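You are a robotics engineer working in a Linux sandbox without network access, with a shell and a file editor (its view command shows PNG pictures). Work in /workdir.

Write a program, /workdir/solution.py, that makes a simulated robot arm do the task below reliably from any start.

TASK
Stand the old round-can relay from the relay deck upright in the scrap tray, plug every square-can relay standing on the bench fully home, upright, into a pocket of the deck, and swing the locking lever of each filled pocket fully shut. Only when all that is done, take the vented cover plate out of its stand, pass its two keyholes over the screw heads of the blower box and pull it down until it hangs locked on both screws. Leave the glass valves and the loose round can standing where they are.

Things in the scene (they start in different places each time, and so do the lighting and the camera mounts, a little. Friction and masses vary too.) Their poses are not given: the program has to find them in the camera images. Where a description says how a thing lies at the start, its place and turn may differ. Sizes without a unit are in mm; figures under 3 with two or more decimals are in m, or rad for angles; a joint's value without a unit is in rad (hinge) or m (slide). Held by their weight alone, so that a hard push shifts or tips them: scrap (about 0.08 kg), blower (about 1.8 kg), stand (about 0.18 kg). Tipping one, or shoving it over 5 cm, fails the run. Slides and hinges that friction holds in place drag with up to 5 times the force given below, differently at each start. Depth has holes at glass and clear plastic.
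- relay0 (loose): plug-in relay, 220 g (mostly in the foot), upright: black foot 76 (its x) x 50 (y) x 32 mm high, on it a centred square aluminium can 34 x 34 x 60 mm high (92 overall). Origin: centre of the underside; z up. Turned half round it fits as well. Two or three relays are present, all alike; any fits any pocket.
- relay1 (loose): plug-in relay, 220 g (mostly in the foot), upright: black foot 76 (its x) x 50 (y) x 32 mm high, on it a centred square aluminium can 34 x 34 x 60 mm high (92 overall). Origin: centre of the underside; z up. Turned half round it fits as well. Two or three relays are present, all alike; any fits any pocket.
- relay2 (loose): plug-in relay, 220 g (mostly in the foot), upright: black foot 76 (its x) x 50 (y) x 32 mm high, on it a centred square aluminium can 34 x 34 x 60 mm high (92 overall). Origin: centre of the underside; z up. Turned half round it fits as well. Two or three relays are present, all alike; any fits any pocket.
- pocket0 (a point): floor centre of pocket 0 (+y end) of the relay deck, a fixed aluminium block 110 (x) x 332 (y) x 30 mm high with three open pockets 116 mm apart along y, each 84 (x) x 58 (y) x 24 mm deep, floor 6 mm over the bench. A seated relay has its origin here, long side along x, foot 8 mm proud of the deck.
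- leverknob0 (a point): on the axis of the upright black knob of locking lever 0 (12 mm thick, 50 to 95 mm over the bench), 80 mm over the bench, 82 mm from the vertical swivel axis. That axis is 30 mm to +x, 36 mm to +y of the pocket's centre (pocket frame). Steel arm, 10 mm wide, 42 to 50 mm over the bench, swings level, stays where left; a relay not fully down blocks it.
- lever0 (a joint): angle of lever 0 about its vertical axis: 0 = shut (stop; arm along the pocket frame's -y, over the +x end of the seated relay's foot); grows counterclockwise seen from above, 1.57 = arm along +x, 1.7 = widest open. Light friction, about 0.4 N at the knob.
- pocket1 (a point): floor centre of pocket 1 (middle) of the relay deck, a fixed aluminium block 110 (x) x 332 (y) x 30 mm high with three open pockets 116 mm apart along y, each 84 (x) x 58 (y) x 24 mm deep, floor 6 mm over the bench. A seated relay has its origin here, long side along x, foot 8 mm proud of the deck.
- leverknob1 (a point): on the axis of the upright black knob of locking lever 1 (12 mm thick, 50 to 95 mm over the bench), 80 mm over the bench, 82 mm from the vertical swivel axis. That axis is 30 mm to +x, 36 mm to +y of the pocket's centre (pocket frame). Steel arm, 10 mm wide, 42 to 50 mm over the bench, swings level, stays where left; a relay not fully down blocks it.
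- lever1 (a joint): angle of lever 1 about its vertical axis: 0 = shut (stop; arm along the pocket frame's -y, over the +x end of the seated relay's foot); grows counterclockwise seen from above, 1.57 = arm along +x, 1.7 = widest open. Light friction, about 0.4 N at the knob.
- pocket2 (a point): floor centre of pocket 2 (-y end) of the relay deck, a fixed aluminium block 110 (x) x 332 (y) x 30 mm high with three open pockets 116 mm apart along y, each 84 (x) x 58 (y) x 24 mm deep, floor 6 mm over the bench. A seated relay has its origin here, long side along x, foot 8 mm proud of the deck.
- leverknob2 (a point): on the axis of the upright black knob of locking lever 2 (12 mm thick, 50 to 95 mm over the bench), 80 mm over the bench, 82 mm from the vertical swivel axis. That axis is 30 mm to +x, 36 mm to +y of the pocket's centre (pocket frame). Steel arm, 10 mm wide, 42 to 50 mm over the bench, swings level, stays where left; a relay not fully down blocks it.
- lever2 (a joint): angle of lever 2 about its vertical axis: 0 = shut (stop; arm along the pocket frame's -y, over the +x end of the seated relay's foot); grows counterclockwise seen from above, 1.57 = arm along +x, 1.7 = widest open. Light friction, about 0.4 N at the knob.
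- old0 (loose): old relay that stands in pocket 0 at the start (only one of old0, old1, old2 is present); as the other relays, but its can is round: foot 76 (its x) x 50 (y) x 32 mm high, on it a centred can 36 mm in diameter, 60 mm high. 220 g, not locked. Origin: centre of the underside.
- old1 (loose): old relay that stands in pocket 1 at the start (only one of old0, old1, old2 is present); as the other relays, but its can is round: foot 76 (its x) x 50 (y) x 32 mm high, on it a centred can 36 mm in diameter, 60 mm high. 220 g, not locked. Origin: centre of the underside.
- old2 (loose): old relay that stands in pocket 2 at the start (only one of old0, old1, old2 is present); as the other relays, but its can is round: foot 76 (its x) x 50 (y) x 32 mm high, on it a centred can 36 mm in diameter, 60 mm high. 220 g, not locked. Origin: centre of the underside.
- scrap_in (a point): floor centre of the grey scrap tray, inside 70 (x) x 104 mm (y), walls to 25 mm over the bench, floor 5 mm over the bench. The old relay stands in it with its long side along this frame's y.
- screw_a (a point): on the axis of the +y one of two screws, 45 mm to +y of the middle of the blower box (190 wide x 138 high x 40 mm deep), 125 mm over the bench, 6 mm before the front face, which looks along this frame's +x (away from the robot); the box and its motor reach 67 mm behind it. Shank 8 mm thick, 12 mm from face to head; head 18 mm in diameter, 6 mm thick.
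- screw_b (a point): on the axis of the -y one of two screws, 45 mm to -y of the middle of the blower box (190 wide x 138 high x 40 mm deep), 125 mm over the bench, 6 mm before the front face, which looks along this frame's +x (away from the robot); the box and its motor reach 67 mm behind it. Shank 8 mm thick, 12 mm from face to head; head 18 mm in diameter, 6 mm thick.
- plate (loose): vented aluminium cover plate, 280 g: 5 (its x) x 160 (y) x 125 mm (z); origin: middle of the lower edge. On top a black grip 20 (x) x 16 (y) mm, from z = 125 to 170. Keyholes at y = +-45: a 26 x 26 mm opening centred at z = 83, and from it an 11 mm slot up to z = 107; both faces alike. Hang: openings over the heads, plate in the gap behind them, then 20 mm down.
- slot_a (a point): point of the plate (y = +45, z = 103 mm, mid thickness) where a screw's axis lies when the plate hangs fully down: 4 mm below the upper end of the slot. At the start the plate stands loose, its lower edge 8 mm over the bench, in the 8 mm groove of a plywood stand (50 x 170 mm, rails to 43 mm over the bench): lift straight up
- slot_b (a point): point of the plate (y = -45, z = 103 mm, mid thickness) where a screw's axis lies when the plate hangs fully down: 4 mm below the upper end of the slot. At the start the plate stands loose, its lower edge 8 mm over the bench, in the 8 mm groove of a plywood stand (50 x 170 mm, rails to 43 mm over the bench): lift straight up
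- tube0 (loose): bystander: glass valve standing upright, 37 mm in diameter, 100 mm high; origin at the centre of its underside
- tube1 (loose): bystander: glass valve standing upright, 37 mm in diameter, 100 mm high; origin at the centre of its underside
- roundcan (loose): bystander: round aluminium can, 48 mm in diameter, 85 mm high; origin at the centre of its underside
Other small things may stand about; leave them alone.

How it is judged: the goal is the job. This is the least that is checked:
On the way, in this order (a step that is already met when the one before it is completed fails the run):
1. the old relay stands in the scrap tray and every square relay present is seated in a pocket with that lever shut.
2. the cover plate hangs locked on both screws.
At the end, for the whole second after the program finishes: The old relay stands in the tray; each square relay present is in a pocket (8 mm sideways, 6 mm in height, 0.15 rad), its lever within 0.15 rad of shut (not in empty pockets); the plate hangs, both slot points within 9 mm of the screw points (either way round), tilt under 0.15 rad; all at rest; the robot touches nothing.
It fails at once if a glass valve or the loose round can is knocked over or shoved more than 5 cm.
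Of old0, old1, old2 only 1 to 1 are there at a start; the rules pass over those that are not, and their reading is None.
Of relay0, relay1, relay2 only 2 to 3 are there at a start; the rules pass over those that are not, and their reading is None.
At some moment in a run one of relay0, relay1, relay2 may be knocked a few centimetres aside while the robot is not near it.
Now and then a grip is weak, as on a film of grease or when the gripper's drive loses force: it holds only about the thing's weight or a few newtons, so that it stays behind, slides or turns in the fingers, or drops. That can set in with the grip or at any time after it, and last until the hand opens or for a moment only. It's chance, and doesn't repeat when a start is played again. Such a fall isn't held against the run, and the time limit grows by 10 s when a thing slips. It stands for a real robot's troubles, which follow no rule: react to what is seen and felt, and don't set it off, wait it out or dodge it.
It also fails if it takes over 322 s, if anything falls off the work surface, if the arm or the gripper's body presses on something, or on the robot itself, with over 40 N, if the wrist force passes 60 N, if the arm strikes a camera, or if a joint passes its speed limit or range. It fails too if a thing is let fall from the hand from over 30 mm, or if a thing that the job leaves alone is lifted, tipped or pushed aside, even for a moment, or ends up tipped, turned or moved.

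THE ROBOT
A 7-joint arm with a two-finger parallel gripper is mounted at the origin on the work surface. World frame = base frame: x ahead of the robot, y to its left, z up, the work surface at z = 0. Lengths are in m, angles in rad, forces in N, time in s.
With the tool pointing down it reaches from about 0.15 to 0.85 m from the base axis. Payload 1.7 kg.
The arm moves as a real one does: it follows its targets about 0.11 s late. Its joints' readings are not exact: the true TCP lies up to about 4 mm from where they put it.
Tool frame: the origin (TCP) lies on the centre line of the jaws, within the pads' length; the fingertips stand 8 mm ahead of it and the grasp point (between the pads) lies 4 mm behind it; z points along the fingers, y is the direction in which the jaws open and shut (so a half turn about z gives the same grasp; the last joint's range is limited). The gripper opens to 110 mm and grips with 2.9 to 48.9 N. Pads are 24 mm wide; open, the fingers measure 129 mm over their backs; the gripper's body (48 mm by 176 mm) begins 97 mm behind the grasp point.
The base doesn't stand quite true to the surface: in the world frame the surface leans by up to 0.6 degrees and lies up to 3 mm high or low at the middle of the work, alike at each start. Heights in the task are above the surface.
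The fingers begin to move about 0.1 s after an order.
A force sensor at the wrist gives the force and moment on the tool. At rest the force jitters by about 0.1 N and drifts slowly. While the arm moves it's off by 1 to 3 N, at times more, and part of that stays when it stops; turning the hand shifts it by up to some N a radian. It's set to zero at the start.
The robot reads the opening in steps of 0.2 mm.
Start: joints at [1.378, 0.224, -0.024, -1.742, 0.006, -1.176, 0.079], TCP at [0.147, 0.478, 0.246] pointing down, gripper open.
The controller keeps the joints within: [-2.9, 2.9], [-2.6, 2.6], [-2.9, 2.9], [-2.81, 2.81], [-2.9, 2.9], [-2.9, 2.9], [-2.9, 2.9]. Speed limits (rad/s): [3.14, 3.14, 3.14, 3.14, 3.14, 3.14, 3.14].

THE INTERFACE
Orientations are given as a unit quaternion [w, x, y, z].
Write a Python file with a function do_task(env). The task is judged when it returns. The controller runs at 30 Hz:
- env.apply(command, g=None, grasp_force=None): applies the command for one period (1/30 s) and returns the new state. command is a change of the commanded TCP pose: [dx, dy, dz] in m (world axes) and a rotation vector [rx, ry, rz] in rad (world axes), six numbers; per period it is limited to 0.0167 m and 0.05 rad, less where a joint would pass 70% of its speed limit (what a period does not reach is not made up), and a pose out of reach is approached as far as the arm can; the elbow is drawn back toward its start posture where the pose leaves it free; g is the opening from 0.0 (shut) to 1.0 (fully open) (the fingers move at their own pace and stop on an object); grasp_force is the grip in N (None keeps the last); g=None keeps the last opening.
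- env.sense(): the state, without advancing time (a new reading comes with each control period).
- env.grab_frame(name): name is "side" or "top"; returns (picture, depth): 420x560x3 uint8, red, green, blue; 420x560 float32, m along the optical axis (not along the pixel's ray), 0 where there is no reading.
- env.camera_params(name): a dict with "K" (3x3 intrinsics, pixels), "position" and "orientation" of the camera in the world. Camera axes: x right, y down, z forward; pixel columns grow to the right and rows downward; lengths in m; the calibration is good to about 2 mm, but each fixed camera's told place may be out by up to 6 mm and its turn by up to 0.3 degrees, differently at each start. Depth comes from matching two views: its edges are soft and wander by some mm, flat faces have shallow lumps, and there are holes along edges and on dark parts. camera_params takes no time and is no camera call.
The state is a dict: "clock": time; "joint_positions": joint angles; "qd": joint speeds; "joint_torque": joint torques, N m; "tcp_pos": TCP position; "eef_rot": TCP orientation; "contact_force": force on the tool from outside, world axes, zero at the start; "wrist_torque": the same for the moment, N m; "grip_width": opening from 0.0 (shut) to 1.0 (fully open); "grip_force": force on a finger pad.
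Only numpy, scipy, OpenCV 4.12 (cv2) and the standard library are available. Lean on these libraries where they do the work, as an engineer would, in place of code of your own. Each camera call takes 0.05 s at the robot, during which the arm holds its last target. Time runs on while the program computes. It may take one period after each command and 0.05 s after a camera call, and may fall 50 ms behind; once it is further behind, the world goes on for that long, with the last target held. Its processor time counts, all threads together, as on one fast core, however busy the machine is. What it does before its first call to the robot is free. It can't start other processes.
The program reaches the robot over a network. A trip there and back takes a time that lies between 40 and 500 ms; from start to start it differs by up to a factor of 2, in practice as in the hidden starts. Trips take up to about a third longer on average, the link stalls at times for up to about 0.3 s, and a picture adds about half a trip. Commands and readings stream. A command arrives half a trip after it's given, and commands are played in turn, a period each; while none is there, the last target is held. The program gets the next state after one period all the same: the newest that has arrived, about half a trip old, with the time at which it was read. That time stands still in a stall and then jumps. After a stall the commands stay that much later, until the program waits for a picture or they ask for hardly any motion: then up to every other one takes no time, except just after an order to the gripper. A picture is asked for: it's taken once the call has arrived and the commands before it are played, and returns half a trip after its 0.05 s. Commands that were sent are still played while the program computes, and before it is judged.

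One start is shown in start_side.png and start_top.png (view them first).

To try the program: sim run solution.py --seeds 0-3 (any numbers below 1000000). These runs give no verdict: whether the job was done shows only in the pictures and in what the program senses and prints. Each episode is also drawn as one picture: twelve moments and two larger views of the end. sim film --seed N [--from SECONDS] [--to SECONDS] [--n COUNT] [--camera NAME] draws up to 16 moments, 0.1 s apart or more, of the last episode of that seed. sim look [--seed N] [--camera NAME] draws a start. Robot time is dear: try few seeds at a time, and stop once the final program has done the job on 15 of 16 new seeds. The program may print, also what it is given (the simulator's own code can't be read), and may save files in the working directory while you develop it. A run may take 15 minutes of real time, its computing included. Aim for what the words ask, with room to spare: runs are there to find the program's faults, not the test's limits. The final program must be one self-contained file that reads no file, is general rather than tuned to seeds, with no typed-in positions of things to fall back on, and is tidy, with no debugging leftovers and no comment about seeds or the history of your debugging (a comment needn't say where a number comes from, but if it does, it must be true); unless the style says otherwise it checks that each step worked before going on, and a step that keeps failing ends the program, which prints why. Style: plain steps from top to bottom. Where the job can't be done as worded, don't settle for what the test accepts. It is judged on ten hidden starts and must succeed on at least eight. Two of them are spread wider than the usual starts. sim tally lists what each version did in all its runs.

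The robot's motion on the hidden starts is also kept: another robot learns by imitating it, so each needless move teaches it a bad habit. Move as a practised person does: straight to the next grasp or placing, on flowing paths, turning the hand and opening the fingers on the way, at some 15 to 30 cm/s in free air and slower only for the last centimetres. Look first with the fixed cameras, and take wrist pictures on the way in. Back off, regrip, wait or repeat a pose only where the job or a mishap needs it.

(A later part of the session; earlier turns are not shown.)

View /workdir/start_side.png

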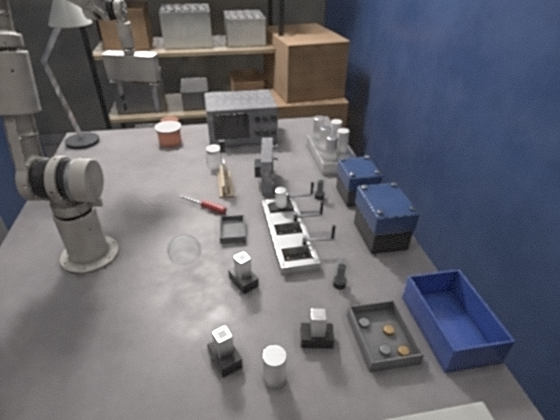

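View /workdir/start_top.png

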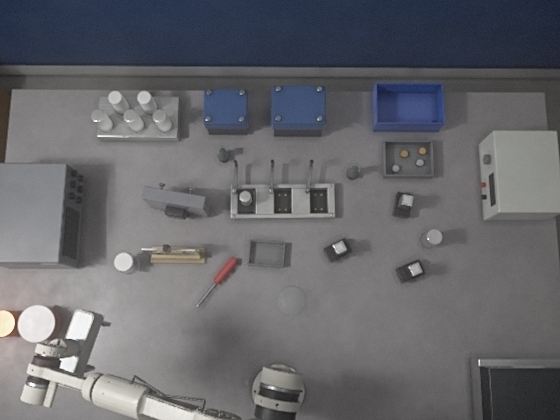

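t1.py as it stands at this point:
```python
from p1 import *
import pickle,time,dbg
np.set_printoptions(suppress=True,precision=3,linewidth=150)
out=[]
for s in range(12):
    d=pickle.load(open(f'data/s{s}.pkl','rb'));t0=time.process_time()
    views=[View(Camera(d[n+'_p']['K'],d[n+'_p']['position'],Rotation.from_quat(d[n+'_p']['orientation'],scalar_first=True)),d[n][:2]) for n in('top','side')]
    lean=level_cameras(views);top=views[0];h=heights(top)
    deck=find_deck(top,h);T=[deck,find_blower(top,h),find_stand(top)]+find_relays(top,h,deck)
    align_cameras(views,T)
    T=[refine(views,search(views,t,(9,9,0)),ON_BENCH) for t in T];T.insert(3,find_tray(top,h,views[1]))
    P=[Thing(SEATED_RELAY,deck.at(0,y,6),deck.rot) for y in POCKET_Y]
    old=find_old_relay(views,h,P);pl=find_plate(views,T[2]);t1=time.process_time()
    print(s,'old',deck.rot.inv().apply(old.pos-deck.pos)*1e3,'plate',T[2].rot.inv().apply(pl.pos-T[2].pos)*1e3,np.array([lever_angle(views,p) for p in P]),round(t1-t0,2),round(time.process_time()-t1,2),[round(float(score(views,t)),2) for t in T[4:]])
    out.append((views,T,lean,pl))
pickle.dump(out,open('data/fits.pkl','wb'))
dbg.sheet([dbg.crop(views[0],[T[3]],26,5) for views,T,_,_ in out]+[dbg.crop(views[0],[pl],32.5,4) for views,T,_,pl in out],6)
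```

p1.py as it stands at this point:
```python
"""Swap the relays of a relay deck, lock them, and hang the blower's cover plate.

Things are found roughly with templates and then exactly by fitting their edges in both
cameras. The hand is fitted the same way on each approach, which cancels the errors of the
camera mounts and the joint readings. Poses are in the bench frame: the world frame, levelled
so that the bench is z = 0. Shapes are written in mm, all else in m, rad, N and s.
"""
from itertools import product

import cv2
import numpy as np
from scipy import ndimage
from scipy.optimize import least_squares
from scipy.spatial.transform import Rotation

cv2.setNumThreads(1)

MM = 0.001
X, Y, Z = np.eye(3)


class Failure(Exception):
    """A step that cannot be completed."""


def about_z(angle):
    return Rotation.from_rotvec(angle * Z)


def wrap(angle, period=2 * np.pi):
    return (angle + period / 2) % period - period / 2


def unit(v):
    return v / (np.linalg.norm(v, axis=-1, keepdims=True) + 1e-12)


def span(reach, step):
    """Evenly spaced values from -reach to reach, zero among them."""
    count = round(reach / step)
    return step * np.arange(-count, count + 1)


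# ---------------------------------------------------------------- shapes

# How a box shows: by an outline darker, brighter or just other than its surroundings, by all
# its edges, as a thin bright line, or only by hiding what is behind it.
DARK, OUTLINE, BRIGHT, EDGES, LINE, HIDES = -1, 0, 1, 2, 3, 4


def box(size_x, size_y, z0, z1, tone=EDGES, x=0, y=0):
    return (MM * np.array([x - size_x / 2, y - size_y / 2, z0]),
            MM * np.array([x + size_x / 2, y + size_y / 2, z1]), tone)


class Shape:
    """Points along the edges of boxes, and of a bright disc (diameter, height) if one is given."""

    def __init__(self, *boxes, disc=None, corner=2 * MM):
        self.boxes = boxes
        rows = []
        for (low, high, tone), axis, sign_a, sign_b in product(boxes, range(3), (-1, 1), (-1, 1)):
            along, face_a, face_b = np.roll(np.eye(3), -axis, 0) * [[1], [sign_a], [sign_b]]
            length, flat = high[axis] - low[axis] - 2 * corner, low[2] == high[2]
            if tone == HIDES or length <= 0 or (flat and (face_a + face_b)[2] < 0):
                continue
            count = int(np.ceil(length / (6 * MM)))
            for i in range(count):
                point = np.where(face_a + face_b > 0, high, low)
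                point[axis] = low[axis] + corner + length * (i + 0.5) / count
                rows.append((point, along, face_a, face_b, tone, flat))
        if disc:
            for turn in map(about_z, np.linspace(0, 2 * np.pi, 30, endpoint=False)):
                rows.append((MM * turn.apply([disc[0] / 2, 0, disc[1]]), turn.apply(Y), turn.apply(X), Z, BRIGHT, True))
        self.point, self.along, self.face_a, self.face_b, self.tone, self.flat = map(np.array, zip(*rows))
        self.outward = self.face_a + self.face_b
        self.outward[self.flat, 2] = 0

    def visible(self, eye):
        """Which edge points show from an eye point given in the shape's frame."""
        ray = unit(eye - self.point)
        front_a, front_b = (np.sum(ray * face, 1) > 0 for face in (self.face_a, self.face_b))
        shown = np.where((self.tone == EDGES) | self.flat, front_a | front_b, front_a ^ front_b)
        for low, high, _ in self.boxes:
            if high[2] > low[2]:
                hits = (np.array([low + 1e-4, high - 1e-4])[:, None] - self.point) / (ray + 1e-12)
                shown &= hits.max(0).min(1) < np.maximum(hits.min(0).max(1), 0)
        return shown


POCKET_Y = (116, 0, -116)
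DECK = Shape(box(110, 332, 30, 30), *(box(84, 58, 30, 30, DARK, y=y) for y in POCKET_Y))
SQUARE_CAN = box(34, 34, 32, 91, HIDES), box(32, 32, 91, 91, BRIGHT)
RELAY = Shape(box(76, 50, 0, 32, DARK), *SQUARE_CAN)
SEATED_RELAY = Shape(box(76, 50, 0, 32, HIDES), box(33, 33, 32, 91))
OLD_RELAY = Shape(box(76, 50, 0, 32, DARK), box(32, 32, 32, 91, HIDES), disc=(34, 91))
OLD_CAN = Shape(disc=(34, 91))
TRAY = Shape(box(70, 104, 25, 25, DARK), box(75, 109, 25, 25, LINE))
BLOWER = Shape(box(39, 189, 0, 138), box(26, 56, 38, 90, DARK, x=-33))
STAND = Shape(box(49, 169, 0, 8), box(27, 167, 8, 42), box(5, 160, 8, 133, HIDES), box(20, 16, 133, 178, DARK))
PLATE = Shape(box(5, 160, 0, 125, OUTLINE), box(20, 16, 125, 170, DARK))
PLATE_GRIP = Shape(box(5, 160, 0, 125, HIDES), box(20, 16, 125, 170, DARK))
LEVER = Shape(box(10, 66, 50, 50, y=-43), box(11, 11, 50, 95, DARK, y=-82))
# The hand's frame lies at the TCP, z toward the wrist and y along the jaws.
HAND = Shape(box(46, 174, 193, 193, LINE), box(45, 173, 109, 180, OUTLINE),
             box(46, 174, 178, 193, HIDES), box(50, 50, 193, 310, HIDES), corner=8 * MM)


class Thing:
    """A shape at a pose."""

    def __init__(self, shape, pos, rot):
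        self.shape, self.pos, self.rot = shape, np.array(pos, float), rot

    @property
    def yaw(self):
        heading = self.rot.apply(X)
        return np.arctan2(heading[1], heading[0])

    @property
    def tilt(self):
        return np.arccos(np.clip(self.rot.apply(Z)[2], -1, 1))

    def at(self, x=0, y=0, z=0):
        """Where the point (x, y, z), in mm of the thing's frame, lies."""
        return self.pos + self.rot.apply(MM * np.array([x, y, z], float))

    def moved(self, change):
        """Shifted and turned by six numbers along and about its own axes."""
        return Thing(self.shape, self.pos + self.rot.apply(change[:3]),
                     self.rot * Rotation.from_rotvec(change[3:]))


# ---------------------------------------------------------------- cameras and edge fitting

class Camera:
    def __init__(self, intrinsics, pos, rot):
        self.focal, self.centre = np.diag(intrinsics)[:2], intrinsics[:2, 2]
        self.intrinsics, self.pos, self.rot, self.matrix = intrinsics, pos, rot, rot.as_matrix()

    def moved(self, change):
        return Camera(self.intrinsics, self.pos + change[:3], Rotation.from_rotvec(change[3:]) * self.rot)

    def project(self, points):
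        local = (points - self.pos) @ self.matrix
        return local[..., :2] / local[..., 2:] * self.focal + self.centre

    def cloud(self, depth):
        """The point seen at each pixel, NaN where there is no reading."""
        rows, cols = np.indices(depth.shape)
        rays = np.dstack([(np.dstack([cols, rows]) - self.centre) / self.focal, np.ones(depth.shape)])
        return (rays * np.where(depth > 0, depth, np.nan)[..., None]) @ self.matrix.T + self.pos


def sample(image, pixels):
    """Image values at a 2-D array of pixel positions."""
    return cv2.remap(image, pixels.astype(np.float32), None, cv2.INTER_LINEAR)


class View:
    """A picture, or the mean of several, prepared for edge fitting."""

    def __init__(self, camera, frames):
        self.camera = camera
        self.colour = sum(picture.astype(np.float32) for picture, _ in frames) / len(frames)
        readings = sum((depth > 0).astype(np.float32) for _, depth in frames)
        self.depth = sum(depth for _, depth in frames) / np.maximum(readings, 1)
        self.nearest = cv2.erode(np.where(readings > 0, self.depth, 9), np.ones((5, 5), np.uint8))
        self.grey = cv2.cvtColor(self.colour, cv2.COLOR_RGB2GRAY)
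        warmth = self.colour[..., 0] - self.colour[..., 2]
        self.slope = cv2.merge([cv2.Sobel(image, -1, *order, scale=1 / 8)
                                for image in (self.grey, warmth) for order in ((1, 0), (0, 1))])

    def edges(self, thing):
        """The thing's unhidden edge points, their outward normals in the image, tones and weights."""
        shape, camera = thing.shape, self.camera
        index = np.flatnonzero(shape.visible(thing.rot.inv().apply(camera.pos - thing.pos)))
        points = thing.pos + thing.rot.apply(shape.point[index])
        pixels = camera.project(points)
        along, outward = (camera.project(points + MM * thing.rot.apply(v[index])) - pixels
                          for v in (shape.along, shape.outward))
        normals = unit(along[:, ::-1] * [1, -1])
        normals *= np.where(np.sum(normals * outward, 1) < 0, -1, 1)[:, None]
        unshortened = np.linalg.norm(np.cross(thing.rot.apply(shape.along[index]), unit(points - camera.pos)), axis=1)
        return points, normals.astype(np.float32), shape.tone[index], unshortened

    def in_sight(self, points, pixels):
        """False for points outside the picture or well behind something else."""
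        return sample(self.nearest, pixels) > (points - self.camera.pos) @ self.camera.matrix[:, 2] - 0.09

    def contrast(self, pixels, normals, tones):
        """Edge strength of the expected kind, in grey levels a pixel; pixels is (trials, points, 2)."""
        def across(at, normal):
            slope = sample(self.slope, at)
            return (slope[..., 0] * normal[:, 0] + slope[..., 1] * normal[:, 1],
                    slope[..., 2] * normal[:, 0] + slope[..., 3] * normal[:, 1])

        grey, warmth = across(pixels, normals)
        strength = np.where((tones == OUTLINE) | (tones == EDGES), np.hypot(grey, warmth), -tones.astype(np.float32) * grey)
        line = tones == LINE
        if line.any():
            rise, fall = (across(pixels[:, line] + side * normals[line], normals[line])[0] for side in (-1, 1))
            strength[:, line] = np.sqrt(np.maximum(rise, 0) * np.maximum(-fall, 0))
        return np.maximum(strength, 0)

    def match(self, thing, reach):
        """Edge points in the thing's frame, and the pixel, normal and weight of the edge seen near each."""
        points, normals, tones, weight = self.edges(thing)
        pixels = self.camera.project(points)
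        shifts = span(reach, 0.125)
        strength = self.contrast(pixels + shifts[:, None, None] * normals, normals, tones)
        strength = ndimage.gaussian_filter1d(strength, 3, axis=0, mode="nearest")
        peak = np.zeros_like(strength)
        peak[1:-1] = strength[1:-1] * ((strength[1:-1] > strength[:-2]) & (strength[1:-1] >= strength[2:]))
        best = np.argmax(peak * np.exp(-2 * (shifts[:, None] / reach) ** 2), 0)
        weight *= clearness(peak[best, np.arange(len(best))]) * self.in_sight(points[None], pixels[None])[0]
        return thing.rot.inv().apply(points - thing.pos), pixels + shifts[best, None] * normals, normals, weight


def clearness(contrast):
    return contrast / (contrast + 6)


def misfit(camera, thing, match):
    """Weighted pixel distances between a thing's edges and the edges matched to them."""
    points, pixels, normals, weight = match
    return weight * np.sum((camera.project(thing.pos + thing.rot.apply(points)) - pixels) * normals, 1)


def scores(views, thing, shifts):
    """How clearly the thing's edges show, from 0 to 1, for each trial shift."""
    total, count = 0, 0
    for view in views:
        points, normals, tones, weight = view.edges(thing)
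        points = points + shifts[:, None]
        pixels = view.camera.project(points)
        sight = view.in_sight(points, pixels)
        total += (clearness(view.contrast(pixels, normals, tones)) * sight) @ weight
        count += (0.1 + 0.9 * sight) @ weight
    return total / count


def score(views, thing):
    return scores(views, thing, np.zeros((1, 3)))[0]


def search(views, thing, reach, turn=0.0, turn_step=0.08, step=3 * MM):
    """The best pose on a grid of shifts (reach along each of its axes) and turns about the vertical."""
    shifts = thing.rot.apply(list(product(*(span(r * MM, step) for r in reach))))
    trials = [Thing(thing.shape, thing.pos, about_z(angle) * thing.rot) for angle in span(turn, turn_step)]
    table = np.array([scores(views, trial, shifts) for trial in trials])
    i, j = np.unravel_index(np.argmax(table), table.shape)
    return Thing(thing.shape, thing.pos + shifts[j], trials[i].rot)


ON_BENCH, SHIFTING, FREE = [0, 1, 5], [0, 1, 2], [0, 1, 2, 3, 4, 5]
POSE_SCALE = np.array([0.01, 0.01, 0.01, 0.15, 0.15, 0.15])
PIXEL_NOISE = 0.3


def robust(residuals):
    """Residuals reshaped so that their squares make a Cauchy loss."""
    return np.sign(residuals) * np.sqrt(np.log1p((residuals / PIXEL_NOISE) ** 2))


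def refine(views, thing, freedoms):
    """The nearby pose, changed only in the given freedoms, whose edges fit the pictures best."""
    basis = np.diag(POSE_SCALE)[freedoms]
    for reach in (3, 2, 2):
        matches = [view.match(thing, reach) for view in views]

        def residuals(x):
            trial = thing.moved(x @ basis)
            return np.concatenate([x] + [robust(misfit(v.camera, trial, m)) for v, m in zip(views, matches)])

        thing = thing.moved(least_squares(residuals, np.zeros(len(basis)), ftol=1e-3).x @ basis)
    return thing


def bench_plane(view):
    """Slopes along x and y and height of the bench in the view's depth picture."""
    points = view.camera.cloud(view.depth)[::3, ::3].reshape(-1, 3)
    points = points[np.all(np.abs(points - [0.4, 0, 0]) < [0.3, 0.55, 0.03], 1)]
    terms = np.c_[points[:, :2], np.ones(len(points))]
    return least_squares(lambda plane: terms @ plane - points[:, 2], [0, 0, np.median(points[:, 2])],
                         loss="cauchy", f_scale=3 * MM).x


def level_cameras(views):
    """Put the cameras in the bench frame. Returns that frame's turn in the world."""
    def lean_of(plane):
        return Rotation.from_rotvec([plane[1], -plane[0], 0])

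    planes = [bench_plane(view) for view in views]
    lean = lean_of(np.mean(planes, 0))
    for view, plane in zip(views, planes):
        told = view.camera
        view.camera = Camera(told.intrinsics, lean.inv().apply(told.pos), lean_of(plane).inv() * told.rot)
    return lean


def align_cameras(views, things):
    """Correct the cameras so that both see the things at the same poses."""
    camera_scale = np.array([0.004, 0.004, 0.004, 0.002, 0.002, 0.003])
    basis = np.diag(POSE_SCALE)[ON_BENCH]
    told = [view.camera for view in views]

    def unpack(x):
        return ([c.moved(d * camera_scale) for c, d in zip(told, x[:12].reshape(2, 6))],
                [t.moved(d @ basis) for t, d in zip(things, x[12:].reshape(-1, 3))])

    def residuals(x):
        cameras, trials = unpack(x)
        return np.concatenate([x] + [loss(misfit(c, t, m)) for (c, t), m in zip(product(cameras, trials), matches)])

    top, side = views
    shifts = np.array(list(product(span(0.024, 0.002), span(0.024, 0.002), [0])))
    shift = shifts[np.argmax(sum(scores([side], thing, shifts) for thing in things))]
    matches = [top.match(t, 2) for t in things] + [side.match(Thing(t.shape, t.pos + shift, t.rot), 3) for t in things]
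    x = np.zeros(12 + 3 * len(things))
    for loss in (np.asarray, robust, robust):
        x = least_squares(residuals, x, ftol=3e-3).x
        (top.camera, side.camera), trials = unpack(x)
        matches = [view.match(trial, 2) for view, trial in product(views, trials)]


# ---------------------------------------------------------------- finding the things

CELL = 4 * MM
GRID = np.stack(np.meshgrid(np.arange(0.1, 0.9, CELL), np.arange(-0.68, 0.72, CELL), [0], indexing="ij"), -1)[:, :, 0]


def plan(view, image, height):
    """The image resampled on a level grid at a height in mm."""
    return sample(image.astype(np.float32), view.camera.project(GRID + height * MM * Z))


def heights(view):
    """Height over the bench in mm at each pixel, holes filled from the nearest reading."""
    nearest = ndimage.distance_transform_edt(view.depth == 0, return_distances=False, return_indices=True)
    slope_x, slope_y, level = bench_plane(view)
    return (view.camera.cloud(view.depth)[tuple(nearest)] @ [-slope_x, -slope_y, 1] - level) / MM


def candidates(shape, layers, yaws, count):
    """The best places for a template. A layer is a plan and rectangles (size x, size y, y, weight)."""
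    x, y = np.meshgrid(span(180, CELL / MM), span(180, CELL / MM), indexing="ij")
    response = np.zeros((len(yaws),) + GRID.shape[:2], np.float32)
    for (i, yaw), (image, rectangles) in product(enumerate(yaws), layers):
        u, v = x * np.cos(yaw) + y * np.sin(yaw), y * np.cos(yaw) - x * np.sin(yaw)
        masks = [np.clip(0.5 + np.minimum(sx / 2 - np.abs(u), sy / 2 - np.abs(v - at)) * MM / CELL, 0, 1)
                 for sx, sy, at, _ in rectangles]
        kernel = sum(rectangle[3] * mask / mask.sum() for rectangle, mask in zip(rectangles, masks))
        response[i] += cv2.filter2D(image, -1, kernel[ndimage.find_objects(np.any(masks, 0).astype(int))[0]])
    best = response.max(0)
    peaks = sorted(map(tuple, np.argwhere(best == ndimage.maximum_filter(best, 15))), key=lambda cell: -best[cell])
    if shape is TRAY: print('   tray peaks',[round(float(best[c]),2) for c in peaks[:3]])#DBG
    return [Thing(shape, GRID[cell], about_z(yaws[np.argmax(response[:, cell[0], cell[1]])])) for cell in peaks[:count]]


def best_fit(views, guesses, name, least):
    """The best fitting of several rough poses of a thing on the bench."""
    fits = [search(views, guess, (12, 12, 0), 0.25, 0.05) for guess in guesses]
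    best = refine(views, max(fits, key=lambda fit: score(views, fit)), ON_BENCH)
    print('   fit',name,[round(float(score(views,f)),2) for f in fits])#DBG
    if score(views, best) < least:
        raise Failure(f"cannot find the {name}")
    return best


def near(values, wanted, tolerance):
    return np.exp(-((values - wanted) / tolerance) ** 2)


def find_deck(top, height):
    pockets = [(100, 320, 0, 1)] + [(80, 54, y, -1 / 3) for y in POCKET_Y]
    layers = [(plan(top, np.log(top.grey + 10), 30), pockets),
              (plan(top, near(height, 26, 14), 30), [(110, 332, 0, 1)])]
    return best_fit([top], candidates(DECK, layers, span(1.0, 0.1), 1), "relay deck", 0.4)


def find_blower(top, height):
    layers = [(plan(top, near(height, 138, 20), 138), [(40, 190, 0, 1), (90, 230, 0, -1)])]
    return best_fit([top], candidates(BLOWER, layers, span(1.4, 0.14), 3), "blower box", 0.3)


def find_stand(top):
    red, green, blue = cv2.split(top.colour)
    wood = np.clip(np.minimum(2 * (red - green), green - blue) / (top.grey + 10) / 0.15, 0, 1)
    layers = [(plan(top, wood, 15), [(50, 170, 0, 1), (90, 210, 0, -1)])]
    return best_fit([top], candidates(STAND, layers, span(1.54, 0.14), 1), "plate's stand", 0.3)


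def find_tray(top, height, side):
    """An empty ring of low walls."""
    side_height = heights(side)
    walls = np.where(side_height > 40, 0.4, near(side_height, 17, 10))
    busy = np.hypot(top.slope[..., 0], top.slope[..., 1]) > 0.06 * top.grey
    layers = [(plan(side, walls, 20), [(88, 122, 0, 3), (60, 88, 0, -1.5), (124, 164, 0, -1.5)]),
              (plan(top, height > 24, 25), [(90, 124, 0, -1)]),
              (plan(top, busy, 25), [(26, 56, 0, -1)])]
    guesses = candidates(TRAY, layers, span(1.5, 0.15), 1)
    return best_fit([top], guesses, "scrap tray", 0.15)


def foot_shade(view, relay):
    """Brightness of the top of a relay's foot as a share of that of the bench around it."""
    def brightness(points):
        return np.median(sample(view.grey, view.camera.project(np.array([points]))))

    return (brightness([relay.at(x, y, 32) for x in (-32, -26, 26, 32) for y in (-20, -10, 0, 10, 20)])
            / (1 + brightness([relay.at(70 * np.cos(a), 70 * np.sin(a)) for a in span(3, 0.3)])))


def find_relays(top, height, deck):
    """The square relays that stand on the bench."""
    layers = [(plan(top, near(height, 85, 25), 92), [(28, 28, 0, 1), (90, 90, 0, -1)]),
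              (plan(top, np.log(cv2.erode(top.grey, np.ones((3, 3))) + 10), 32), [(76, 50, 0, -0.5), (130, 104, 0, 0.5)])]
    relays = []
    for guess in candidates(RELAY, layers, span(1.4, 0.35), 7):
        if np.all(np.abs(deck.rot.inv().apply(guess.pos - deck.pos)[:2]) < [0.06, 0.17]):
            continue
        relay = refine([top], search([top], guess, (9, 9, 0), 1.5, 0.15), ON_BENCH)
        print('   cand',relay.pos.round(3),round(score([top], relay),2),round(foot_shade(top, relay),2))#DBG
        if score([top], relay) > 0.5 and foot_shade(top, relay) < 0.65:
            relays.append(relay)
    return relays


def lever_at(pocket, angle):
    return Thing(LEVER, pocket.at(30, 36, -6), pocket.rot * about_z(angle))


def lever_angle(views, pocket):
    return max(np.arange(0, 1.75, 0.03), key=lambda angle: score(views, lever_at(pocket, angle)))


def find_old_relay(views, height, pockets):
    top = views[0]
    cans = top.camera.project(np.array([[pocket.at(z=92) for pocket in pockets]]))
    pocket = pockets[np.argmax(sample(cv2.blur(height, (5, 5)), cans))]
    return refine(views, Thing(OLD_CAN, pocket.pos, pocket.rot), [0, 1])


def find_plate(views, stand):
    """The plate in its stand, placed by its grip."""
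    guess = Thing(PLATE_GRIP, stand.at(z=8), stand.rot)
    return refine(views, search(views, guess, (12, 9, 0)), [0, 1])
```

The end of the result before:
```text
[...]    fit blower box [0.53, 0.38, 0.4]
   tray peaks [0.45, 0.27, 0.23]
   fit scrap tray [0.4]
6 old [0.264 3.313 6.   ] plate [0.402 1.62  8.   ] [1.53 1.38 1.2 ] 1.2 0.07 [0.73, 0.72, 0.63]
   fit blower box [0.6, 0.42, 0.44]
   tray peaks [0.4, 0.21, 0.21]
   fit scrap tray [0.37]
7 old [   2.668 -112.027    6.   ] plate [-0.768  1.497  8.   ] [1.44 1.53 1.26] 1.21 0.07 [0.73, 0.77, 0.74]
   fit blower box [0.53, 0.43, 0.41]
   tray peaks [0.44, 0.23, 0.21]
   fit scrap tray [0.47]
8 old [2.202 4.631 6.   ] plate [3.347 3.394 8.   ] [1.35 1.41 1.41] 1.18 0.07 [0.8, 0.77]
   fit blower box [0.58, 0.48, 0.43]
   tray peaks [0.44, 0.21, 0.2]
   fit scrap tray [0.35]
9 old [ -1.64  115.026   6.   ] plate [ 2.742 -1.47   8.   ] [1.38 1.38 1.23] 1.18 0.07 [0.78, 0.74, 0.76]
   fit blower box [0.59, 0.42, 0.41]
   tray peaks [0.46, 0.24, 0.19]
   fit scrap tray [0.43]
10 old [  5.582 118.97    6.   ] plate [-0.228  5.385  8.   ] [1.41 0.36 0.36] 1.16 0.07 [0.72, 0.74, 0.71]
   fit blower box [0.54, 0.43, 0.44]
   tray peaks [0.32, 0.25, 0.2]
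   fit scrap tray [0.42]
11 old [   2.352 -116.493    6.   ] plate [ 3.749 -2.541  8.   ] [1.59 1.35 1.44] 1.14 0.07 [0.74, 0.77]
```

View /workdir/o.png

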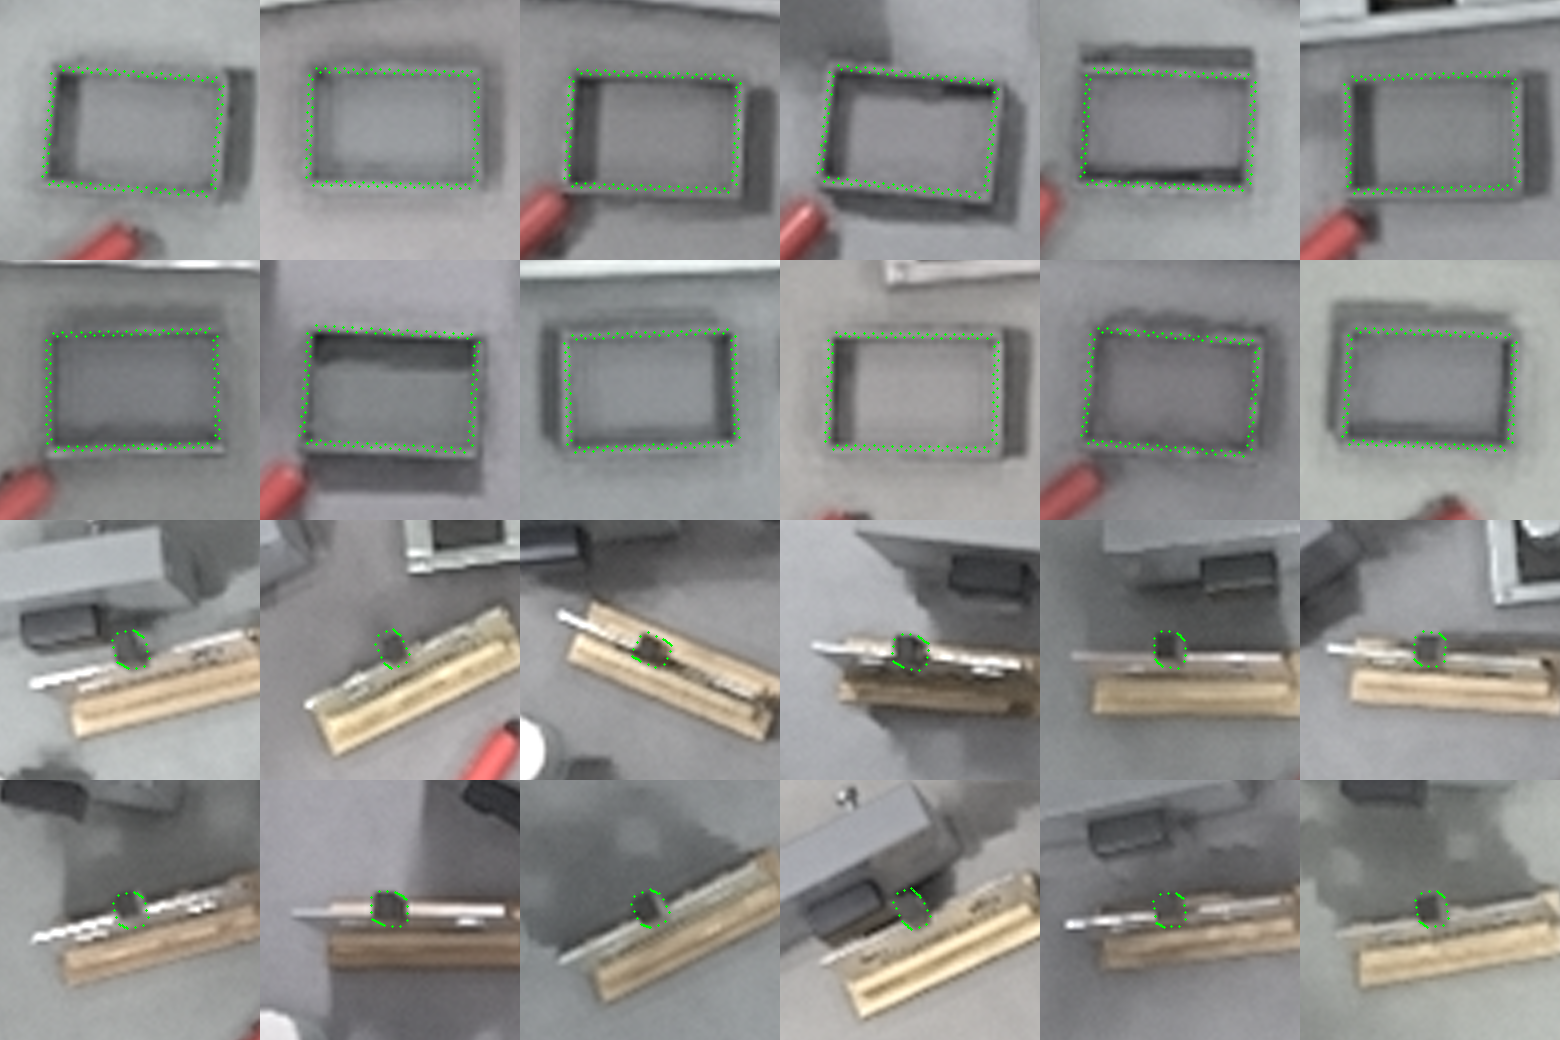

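```bash
cd /workdir; export OMP_NUM_THREADS=1; python3 - <<'E'
s=open('p1.py').read()
i=s.index('def lever_angle');j=s.index('def find_old_relay')
s=s[:i]+'''def lever_angle(views, pocket):
    """The angle at which the lever's edges fit and its knob is darker than what lies to either side."""
    def evidence(angle):
        lever = lever_at(pocket, angle)
        total = score(views, lever)
        for view in views:
            pixels = view.camera.project(np.array([lever.at(0, -82, z) for z in (74, 82, 90)]))
            left, knob, right = sample(view.grey, pixels + [[[-4, 0]], [[0, 0]], [[4, 0]]])
            total += 0.5 * np.mean(np.maximum(1 - knob / (np.minimum(left, right) + 1), 0))
        return total

    return max(np.arange(0, 1.75, 0.04), key=evidence)


'''+s[j:]
s=s.replace('disc=(34, 91)','disc=(36, 92)').replace("refine(views, Thing(OLD_CAN, pocket.pos, pocket.rot), [0, 1])","refine([top], Thing(OLD_CAN, pocket.pos, pocket.rot), [0, 1])")
open('p1.py','w').write(s)
E
python3 t1.py | grep '^[0-9]'
cat > p2.py <<'E'


# ---------------------------------------------------------------- the robot

PERIOD = 1 / 30
FULL_OPENING = 110 * MM
FAST, BRISK, SLOW, CREEP = 0.27, 0.12, 0.035, 0.012
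TURN_SPEED = 1.2
FLIP = Rotation.from_rotvec(np.pi * X)


def pose(pos, yaw, pitch=0.0, roll=0.0):
    """A pose of the hand; without pitch and roll it points straight down."""
    return np.array([*pos, yaw, pitch, roll])


def raised(hand_pose, height):
    return hand_pose + height * np.eye(6)[2]


def hand_at(hand_pose):
    return Thing(HAND, hand_pose[:3], Rotation.from_euler("ZYX", hand_pose[3:]))


class HandOffset:
    """Where the cameras see the hand, less where the joints put it: a Kalman filter on an affine field."""

    def __init__(self):
        self.mean = np.zeros(12)
        self.covariance = np.diag(np.repeat([0.008, 0.006, 0.006, 0.006], 3) ** 2)

    @staticmethod
    def terms(pos):
        return np.kron(np.r_[1, pos], np.eye(3))

    def at(self, pos):
        return self.terms(pos) @ self.mean

    def doubt(self, pos):
        return np.sqrt(np.diag(self.terms(pos) @ self.covariance @ self.terms(pos).T))

    def add(self, pos, offset, covariance):
        terms = self.terms(pos)
        gain = self.covariance @ terms.T @ np.linalg.inv(terms @ self.covariance @ terms.T + covariance)
        self.mean += gain @ (offset - terms @ self.mean)
        self.covariance -= gain @ terms @ self.covariance


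def position_covariance(views, thing):
    """How well the matched edges fix a thing's position."""
    information = np.eye(3) / 0.02 ** 2
    for view in views:
        match = view.match(thing, 2)
        here = misfit(view.camera, thing, match)
        slopes = np.array([misfit(view.camera, Thing(thing.shape, thing.pos + MM * axis, thing.rot), match) - here
                           for axis in (X, Y, Z)]) / MM
        information += slopes @ slopes.T / 0.7 ** 2
    return np.linalg.inv(information) + np.eye(3) * (0.5 * MM) ** 2


class Robot:
    """The arm, the gripper and the cameras, all in the bench frame."""

    def __init__(self, env):
        self.env, self.state = env, env.sense()
        self.views = []
        for name in ("top", "side"):
            told = env.camera_params(name)
            camera = Camera(np.array(told["K"]), np.array(told["position"]),
                            Rotation.from_quat(told["orientation"], scalar_first=True))
            self.views.append(View(camera, [env.grab_frame(name) for _ in range(2)]))
        self.lean = level_cameras(self.views)
        self.offset = HandOffset()
        self.target = self.reading()
        self.opening, self.grip = FULL_OPENING, None

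    def reading(self):
        """The hand's pose by the joint readings alone."""
        rot = self.lean.inv() * Rotation.from_quat(self.state["eef_rot"], scalar_first=True) * FLIP
        return pose(self.lean.inv().apply(self.state["tcp_pos"]), *rot.as_euler("ZYX"))

    def corrected(self, hand_pose, sign=1):
        return hand_pose + sign * pose(self.offset.at(hand_pose[:3]), 0)

    @property
    def pose(self):
        return self.corrected(self.reading())

    @property
    def force(self):
        return np.array(self.state["contact_force"])

    @property
    def width(self):
        return self.state["grip_width"] * FULL_OPENING

    def command(self, target):
        turn = hand_at(target).rot * hand_at(self.target).rot.inv()
        change = self.lean.apply([target[:3] - self.target[:3], turn.as_rotvec()]).ravel()
        self.state = self.env.apply(change, g=self.opening / FULL_OPENING, grasp_force=self.grip)
        self.target = target

    def hold(self, periods):
        for _ in range(periods):
            self.command(self.target)

    def move(self, *legs, stop=None, blend=0.3):
        """Flow through legs of (pose, speed), rounding the corners. Returns True if stop() ended the move."""
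        corners = np.array([self.target] + [self.corrected(goal, -1) for goal, _ in legs])
        steps = np.diff(corners, axis=0)
        durations = np.maximum(np.linalg.norm(steps[:, :3], axis=1) / [speed for _, speed in legs],
                               np.linalg.norm(steps[:, 3:], axis=1) / TURN_SPEED)
        arrivals = np.r_[0, np.cumsum(durations + 1e-6)]
        times = np.arange(-blend / 2, arrivals[-1] + blend / 2 + PERIOD, PERIOD)
        path = np.column_stack([np.interp(times, arrivals, values) for values in corners.T])
        window = np.hanning(2 * round(blend / PERIOD / 2) + 3)[1:-1] ** 0.5
        path = ndimage.convolve1d(path, window / window.sum(), axis=0, mode="nearest")
        for target in path[1:]:
            self.command(target)
            if stop and stop():
                return True
        return False

    def press(self, *legs, against, limit):
        """Move until the force along a direction rises by limit. Returns the pose at contact, or None."""
        start = self.force

        def touching():
            return (self.force - start) @ against > limit

        self.move(*legs, stop=touching, blend=0.2)
        for _ in range(7):
            if touching():
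                contact = self.pose
                self.command(self.reading())
                return contact
            self.hold(1)
        return None

    def close(self, force):
        """Close the fingers on something; returns its width."""
        self.opening, self.grip = 0.0, force
        for _ in range(45):
            width = self.width
            self.hold(1)
            if self.state["grip_force"] > 0.7 * force and abs(self.width - width) < 0.3 * MM:
                break
        return self.width

    def open(self, opening):
        self.opening = opening
        for _ in range(30):
            self.hold(1)
            if self.width > opening - 8 * MM:
                break

    def look(self):
        """Take new pictures and locate the hand in them."""
        self.hold(4)
        self.views = [View(view.camera, [self.env.grab_frame(name)]) for view, name in zip(self.views, ("top", "side"))]
        self.hold(1)
        reading = self.reading()
        reach = 2 + 2 * self.offset.doubt(reading[:3]) / MM
        hand = refine(self.views, search(self.views, hand_at(self.pose), reach), SHIFTING)
        before = self.offset.at(reading[:3])#DBG
        if score(self.views, hand) > 0.35:
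            self.offset.add(reading[:3], hand.pos - reading[:3], position_covariance(self.views, hand))
        print(f"  look t={self.state['clock']:.1f}", reading[:4].round(2), 'seen', ((hand.pos - reading[:3]) / MM).round(1), 'was', (before / MM).round(1), 'now', (self.offset.at(reading[:3]) / MM).round(1), 'sd', (np.sqrt(np.diag(position_covariance(self.views, hand))) / MM).round(1), round(score(self.views, hand), 2), 'lag', ((reading - self.target)[:3] / MM).round(1))#DBG
        return self.views
E
cat > p3.py <<'E'


# ---------------------------------------------------------------- the job

RELAY_HOLD = 52 * MM
RELAY_OPENING = 62 * MM
RELAY_GRIP = 22
CARRY_HEIGHT = 118 * MM
PLATE_HOLD = 140 * MM
PLATE_OPENING = 44 * MM
PLATE_GRIP_FORCE = 25


def nearest_yaw(yaw, wanted, period):
    return wanted + wrap(yaw - wanted, period)


def transfer(robot, relay, place):
    here = robot.pose
    yaw = nearest_yaw(relay.yaw, here[3], np.pi / 2)
    end = yaw + wrap(place.yaw - relay.yaw, np.pi)
    grasp = pose(relay.pos + RELAY_HOLD * Z, yaw)
    robot.opening = RELAY_OPENING
    up = here.copy(); up[2] = max(here[2], 0.135)
    via = pose([*relay.pos[:2], 0.135 if here[2] < 0.2 else 0.2], yaw)
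    robot.move((up, FAST), (via, FAST), (raised(grasp, 0.065), FAST))
    views = robot.look()
    print('relay', score(views, relay), (refine(views, relay, ON_BENCH).pos - relay.pos) / MM)
    robot.move((raised(grasp, 0.05), BRISK), (grasp, BRISK))
    print('width', robot.close(RELAY_GRIP), robot.state['clock'])
    goal = pose(place.pos + RELAY_HOLD * Z, end)
    robot.move((raised(grasp, 0.04), BRISK), (raised(grasp, CARRY_HEIGHT), FAST), (raised(goal, CARRY_HEIGHT), FAST), (raised(goal, 0.06), FAST), stop=lambda: robot.width < 0.02)
    views = robot.look()
    held = Thing(RELAY if relay.shape is RELAY else OLD_RELAY, robot.pose[:3] - RELAY_HOLD * Z, place.rot)
    seen = refine(views, held, SHIFTING)
    print('held', robot.width, score(views, held), score(views, seen), (seen.pos - held.pos) / MM)
    contact = robot.press((raised(goal, 0.03), BRISK), (raised(goal, 0.003), SLOW), (raised(goal, -0.005), CREEP), against=Z, limit=3)
    print('contact', None if contact is None else (contact - goal)[:3] / MM)
    robot.open(RELAY_OPENING)


def push_pose(pocket, angle):
    facing = pocket.yaw + 0.35 + 0.55 * angle
    knob = lever_at(pocket, angle).at(0, -82, 72)
    return pose(knob + about_z(facing).apply(18 * MM * X), facing)


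def do_task(env):
    np.set_printoptions(suppress=True, precision=3, linewidth=200)
    robot = Robot(env)
    views = robot.views
    top, side = views
    height = heights(top)
    deck = find_deck(top, height)
    things = [deck, find_blower(top, height), find_stand(top)] + find_relays(top, height, deck)
    align_cameras(views, things)
    deck, blower, stand, *relays = [refine(views, search(views, t, (9, 9, 0)), ON_BENCH) for t in things]
    tray = find_tray(top, height, side)
    pockets = [Thing(SEATED_RELAY, deck.at(0, y, 6), deck.rot) for y in POCKET_Y]
    old, plate = find_old_relay(views, height, pockets), find_plate(views, stand)
    pockets = pockets[-len(relays):]
    angles = [lever_angle(views, p) for p in pockets]
    transfer(robot, old, Thing(OLD_RELAY, tray.at(z=5), tray.rot * about_z(np.pi / 2)))
    for relay, pocket in zip(sorted(relays, key=lambda r: -r.pos[1]), pockets):
        transfer(robot, relay, pocket)
    up = robot.pose; up[2] = 0.135
    robot.move((up, FAST))
    robot.opening = 4 * MM
    for i, (pocket, angle) in enumerate(zip(pockets, angles)):
        start = push_pose(pocket, angle + 0.2)
        robot.move(*([(raised(start, 0.06), FAST)] if i == 0 else []), (start, FAST), *[(push_pose(pocket, a), BRISK) for a in np.linspace(angle, 0.2, 8)])
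        c = robot.press((push_pose(pocket, 0.05), 0.05), (push_pose(pocket, -0.08), CREEP), against=pocket.rot.apply(X), limit=4)
        print('lever', angle, None if c is None else (c - push_pose(pocket, 0))[:3] / MM)
    robot.opening = 4 * MM
    grasp = pose(plate.pos + PLATE_HOLD * Z, plate.yaw)
    robot.move((raised(push_pose(pocket, 0.1), 0.06), FAST))
    robot.opening = PLATE_OPENING
    robot.move((raised((grasp + robot.pose) / 2, 0.07), FAST), (raised(grasp, 0.065), FAST), (raised(grasp, 0.05), FAST))
    views = robot.look()
    print([lever_angle(views, p) for p in pockets], [score(views, p) for p in pockets])
    robot.move((grasp, BRISK))
    print('width', robot.close(PLATE_GRIP_FORCE))

    def at(x, z):
        return pose(blower.at(20 + x, 0, z) + PLATE_HOLD * Z, blower.yaw)

    robot.move((raised(grasp, 0.04), BRISK), (raised(grasp, 0.16), FAST), (at(40, 168), FAST), (at(30, 42), 0.2))
    robot.look()
    c = robot.press((at(6, 42), SLOW), against=blower.rot.apply(X), limit=3)
    print('in', c)
    c = robot.press((at(6, 25), 0.025), (at(6, 16), CREEP), against=Z, limit=4)
    print('down', None if c is None else (c - at(6, 22))[:3] / MM)
    robot.open(PLATE_OPENING)
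    robot.move((raised(robot.pose, 0.07), FAST))
    robot.look()
E
cat > rec.py <<'E'


_do_task = do_task
def do_task(env):
    import pickle
    np.set_printoptions(suppress=True, precision=3, linewidth=200)
    log={'s':[],'f':[],'p':{n:env.camera_params(n) for n in('top','side')}}
    class P:
        sense=staticmethod(env.sense);camera_params=staticmethod(env.camera_params)
        def apply(self,c,g=None,grasp_force=None):
            if 'MISHAP' in globals(): g,grasp_force=MISHAP(env.sense(),g,grasp_force)
            s=env.apply(c,g=g,grasp_force=grasp_force);log['s'].append((c,g,s));return s
        def grab_frame(self,n):
            f=env.grab_frame(n);log['f'].append((n,f,len(log['s'])));return f
    try: _do_task(P())
    finally: pickle.dump(log,open('data/run_%s.pkl'%TAG,'wb'))
E
cat > go.sh <<'E'
#!/bin/bash
for s in "$@"; do ( (cat p1.py p2.py p3.py rec.py $EXTRA; echo "TAG=$s") > dev_$s.py; sim run dev_$s.py --seeds $s > data/out_$s.txt 2>&1; rm dev_$s.py ); cat data/out_$s.txt; done
E
chmod +x go.sh; ./go.sh 1
```

```text
0 old [-0.011  2.383  6.   ] plate [3.55  2.598 8.   ] [1.48 1.48 1.28] 1.15 0.07 [0.77, 0.77]
1 old [  2.712 114.603   6.   ] plate [ 6.411 -1.887  8.   ] [1.2  1.44 1.36] 1.3 0.07 [0.73, 0.74, 0.71]
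2 old [0.792 1.59  6.   ] plate [ 1.258 -5.44   8.   ] [1.2  1.16 1.44] 1.22 0.07 [0.74, 0.75]
3 old [   3.864 -108.89     6.   ] plate [-0.292  1.14   8.   ] [1.52 1.36 1.4 ] 1.21 0.07 [0.78, 0.8]
4 old [  1.782 114.722   6.   ] plate [2.714 1.372 8.   ] [1.52 1.32 1.44] 1.23 0.07 [0.74, 0.71, 0.73]
5 old [  3.17 116.03   6.  ] plate [1.642 3.775 8.   ] [1.48 1.2  1.04] 1.23 0.07 [0.77, 0.69]
6 old [0.292 3.304 6.   ] plate [0.402 1.62  8.   ] [1.48 1.36 1.2 ] 1.28 0.06 [0.73, 0.72, 0.63]
7 old [   1.84  -112.484    6.   ] plate [-0.768  1.497  8.   ] [1.4  1.56 1.24] 1.23 0.07 [0.73, 0.77, 0.74]
8 old [1.327 4.591 6.   ] plate [3.347 3.394 8.   ] [1.32 1.4  1.4 ] 1.22 0.07 [0.8, 0.77]
9 old [ -2.161 115.465   6.   ] plate [ 2.742 -1.47   8.   ] [1.4  1.36 1.24] 1.32 0.07 [0.78, 0.74, 0.76]
10 old [  5.198 118.817   6.   ] plate [-0.228  5.385  8.   ] [1.36 1.28 0.36] 1.21 0.07 [0.72, 0.74, 0.71]
11 old [   2.    -116.475    6.   ] plate [ 3.749 -2.541  8.   ] [1.56 1.36 1.44] 1.16 0.07 [0.74, 0.77]
seed 1: stopped at 30.99 s: the force at the wrist passed 60 N (30.99 s, 1.08 s of it while the program computed)
  peaks (forces smoothed over 0.04 s; joint_speed as a share of its limit): {'wrist_N': 61.71, 'joint_speed': 0.7}
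  printed:
       fit relay deck [0.84]
       fit blower box [0.6, 0.49, 0.45]
       fit plate's stand [0.7]
       cand [ 0.468 -0.31   0.   ] 0.77 0.55
       cand [ 0.382 -0.184  0.   ] 0.73 0.53
       cand [ 0.496 -0.434  0.   ] 0.66 0.61
       cand [0.428 0.425 0.   ] 0.27 0.56
       cand [ 0.406 -0.57   0.   ] 0.34 0.89
       cand [0.341 0.463 0.   ] 0.2 0.96
       tray peaks [0.57, 0.27, 0.21]
       fit scrap tray [0.31]
      look t=4.5 [0.53 0.21 0.12 1.68] seen [-4.9 10.3 -2.5] was [0. 0. 0.] now [-4.9 10.2 -2.5] sd [0.7 0.7 0.7] 0.66 lag [0.3 0.1 0.6]
    relay 0.5302540225742208 [0.261 0.151 0.   ]
    width 0.03554912089903933 5.775
      look t=8.6 [ 0.42 -0.01  0.13  3.04] seen [-4.4  8.7 -1.7] was [-4.6  9.7 -2.4] now [-4.4  9.1 -2. ] sd [0.6 1.2 1.1] 0.64 lag [ 5.5 10.8  8.1]
    held 0.03554912089903933 0.4948871509270068 0.5017942628781437 [ 0.975  0.785 -2.313]
    contact None
      look t=12.9 [ 0.41 -0.11  0.12 -3.07] seen [-5.2  8.1 -2.1] was [-4.2  8.7 -1.9] now [-4.8  8.3 -2. ] sd [0.6 1.3 1.2] 0.64 lag [20.7 82.8  5.8]
    relay 0.7406943876796589 [-0.111  0.559  0.   ]
    width 0.00042069965560993295 15.275
      look t=15.8 [ 0.41 -0.11  0.06 -3.07] seen [-4.8  7.9 -3.2] was [-4.8  8.3 -2. ] now [-4.8  8.  -2.5] sd [0.6 1.4 1.4] 0.61 lag [20.3 82.2  5.5]
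    held 0.00042069965560993295 0.16043077617047388 0.1933208006797524 [ 0.183 -4.792  8.63 ]
    contact None
      look t=30.4 [ 0.44 -0.23  0.14 -2.21] seen [-2.5  8.7 -3.6] was [-5.   7.7 -2.4] now [-3.7  8.3 -3.1] sd [0.7 0.9 0.8] 0.63 lag [-40.1  90.2  16.3]
    relay 0.687396938311086 [-0.232 -0.193  0.   ]
seed 1 drawn, picture: /workdir/pics/film_14_1.png
1 run
```

```bash
cd /workdir; export OMP_NUM_THREADS=1; cat > t6.py <<'E'
from p1 import *
import pickle,dbg
out=pickle.load(open('data/fits.pkl','rb'));ims=[]
for s in (3,10,5):
    views,T,_,pl=out[s];deck=T[0]
    P=[Thing(SEATED_RELAY,deck.at(0,y,6),deck.rot) for y in POCKET_Y]
    old=find_old_relay(views,heights(views[0]),P)
    ims+=[dbg.crop(v,[old,deck],24,8) for v in views]+[dbg.crop(v,[lever_at(p,lever_angle(views,p)) for p in (P[1],P[0],P[2])],64,3) for v in views]
dbg.sheet(ims,4)
E
python3 t6.py
```

View /workdir/o.png

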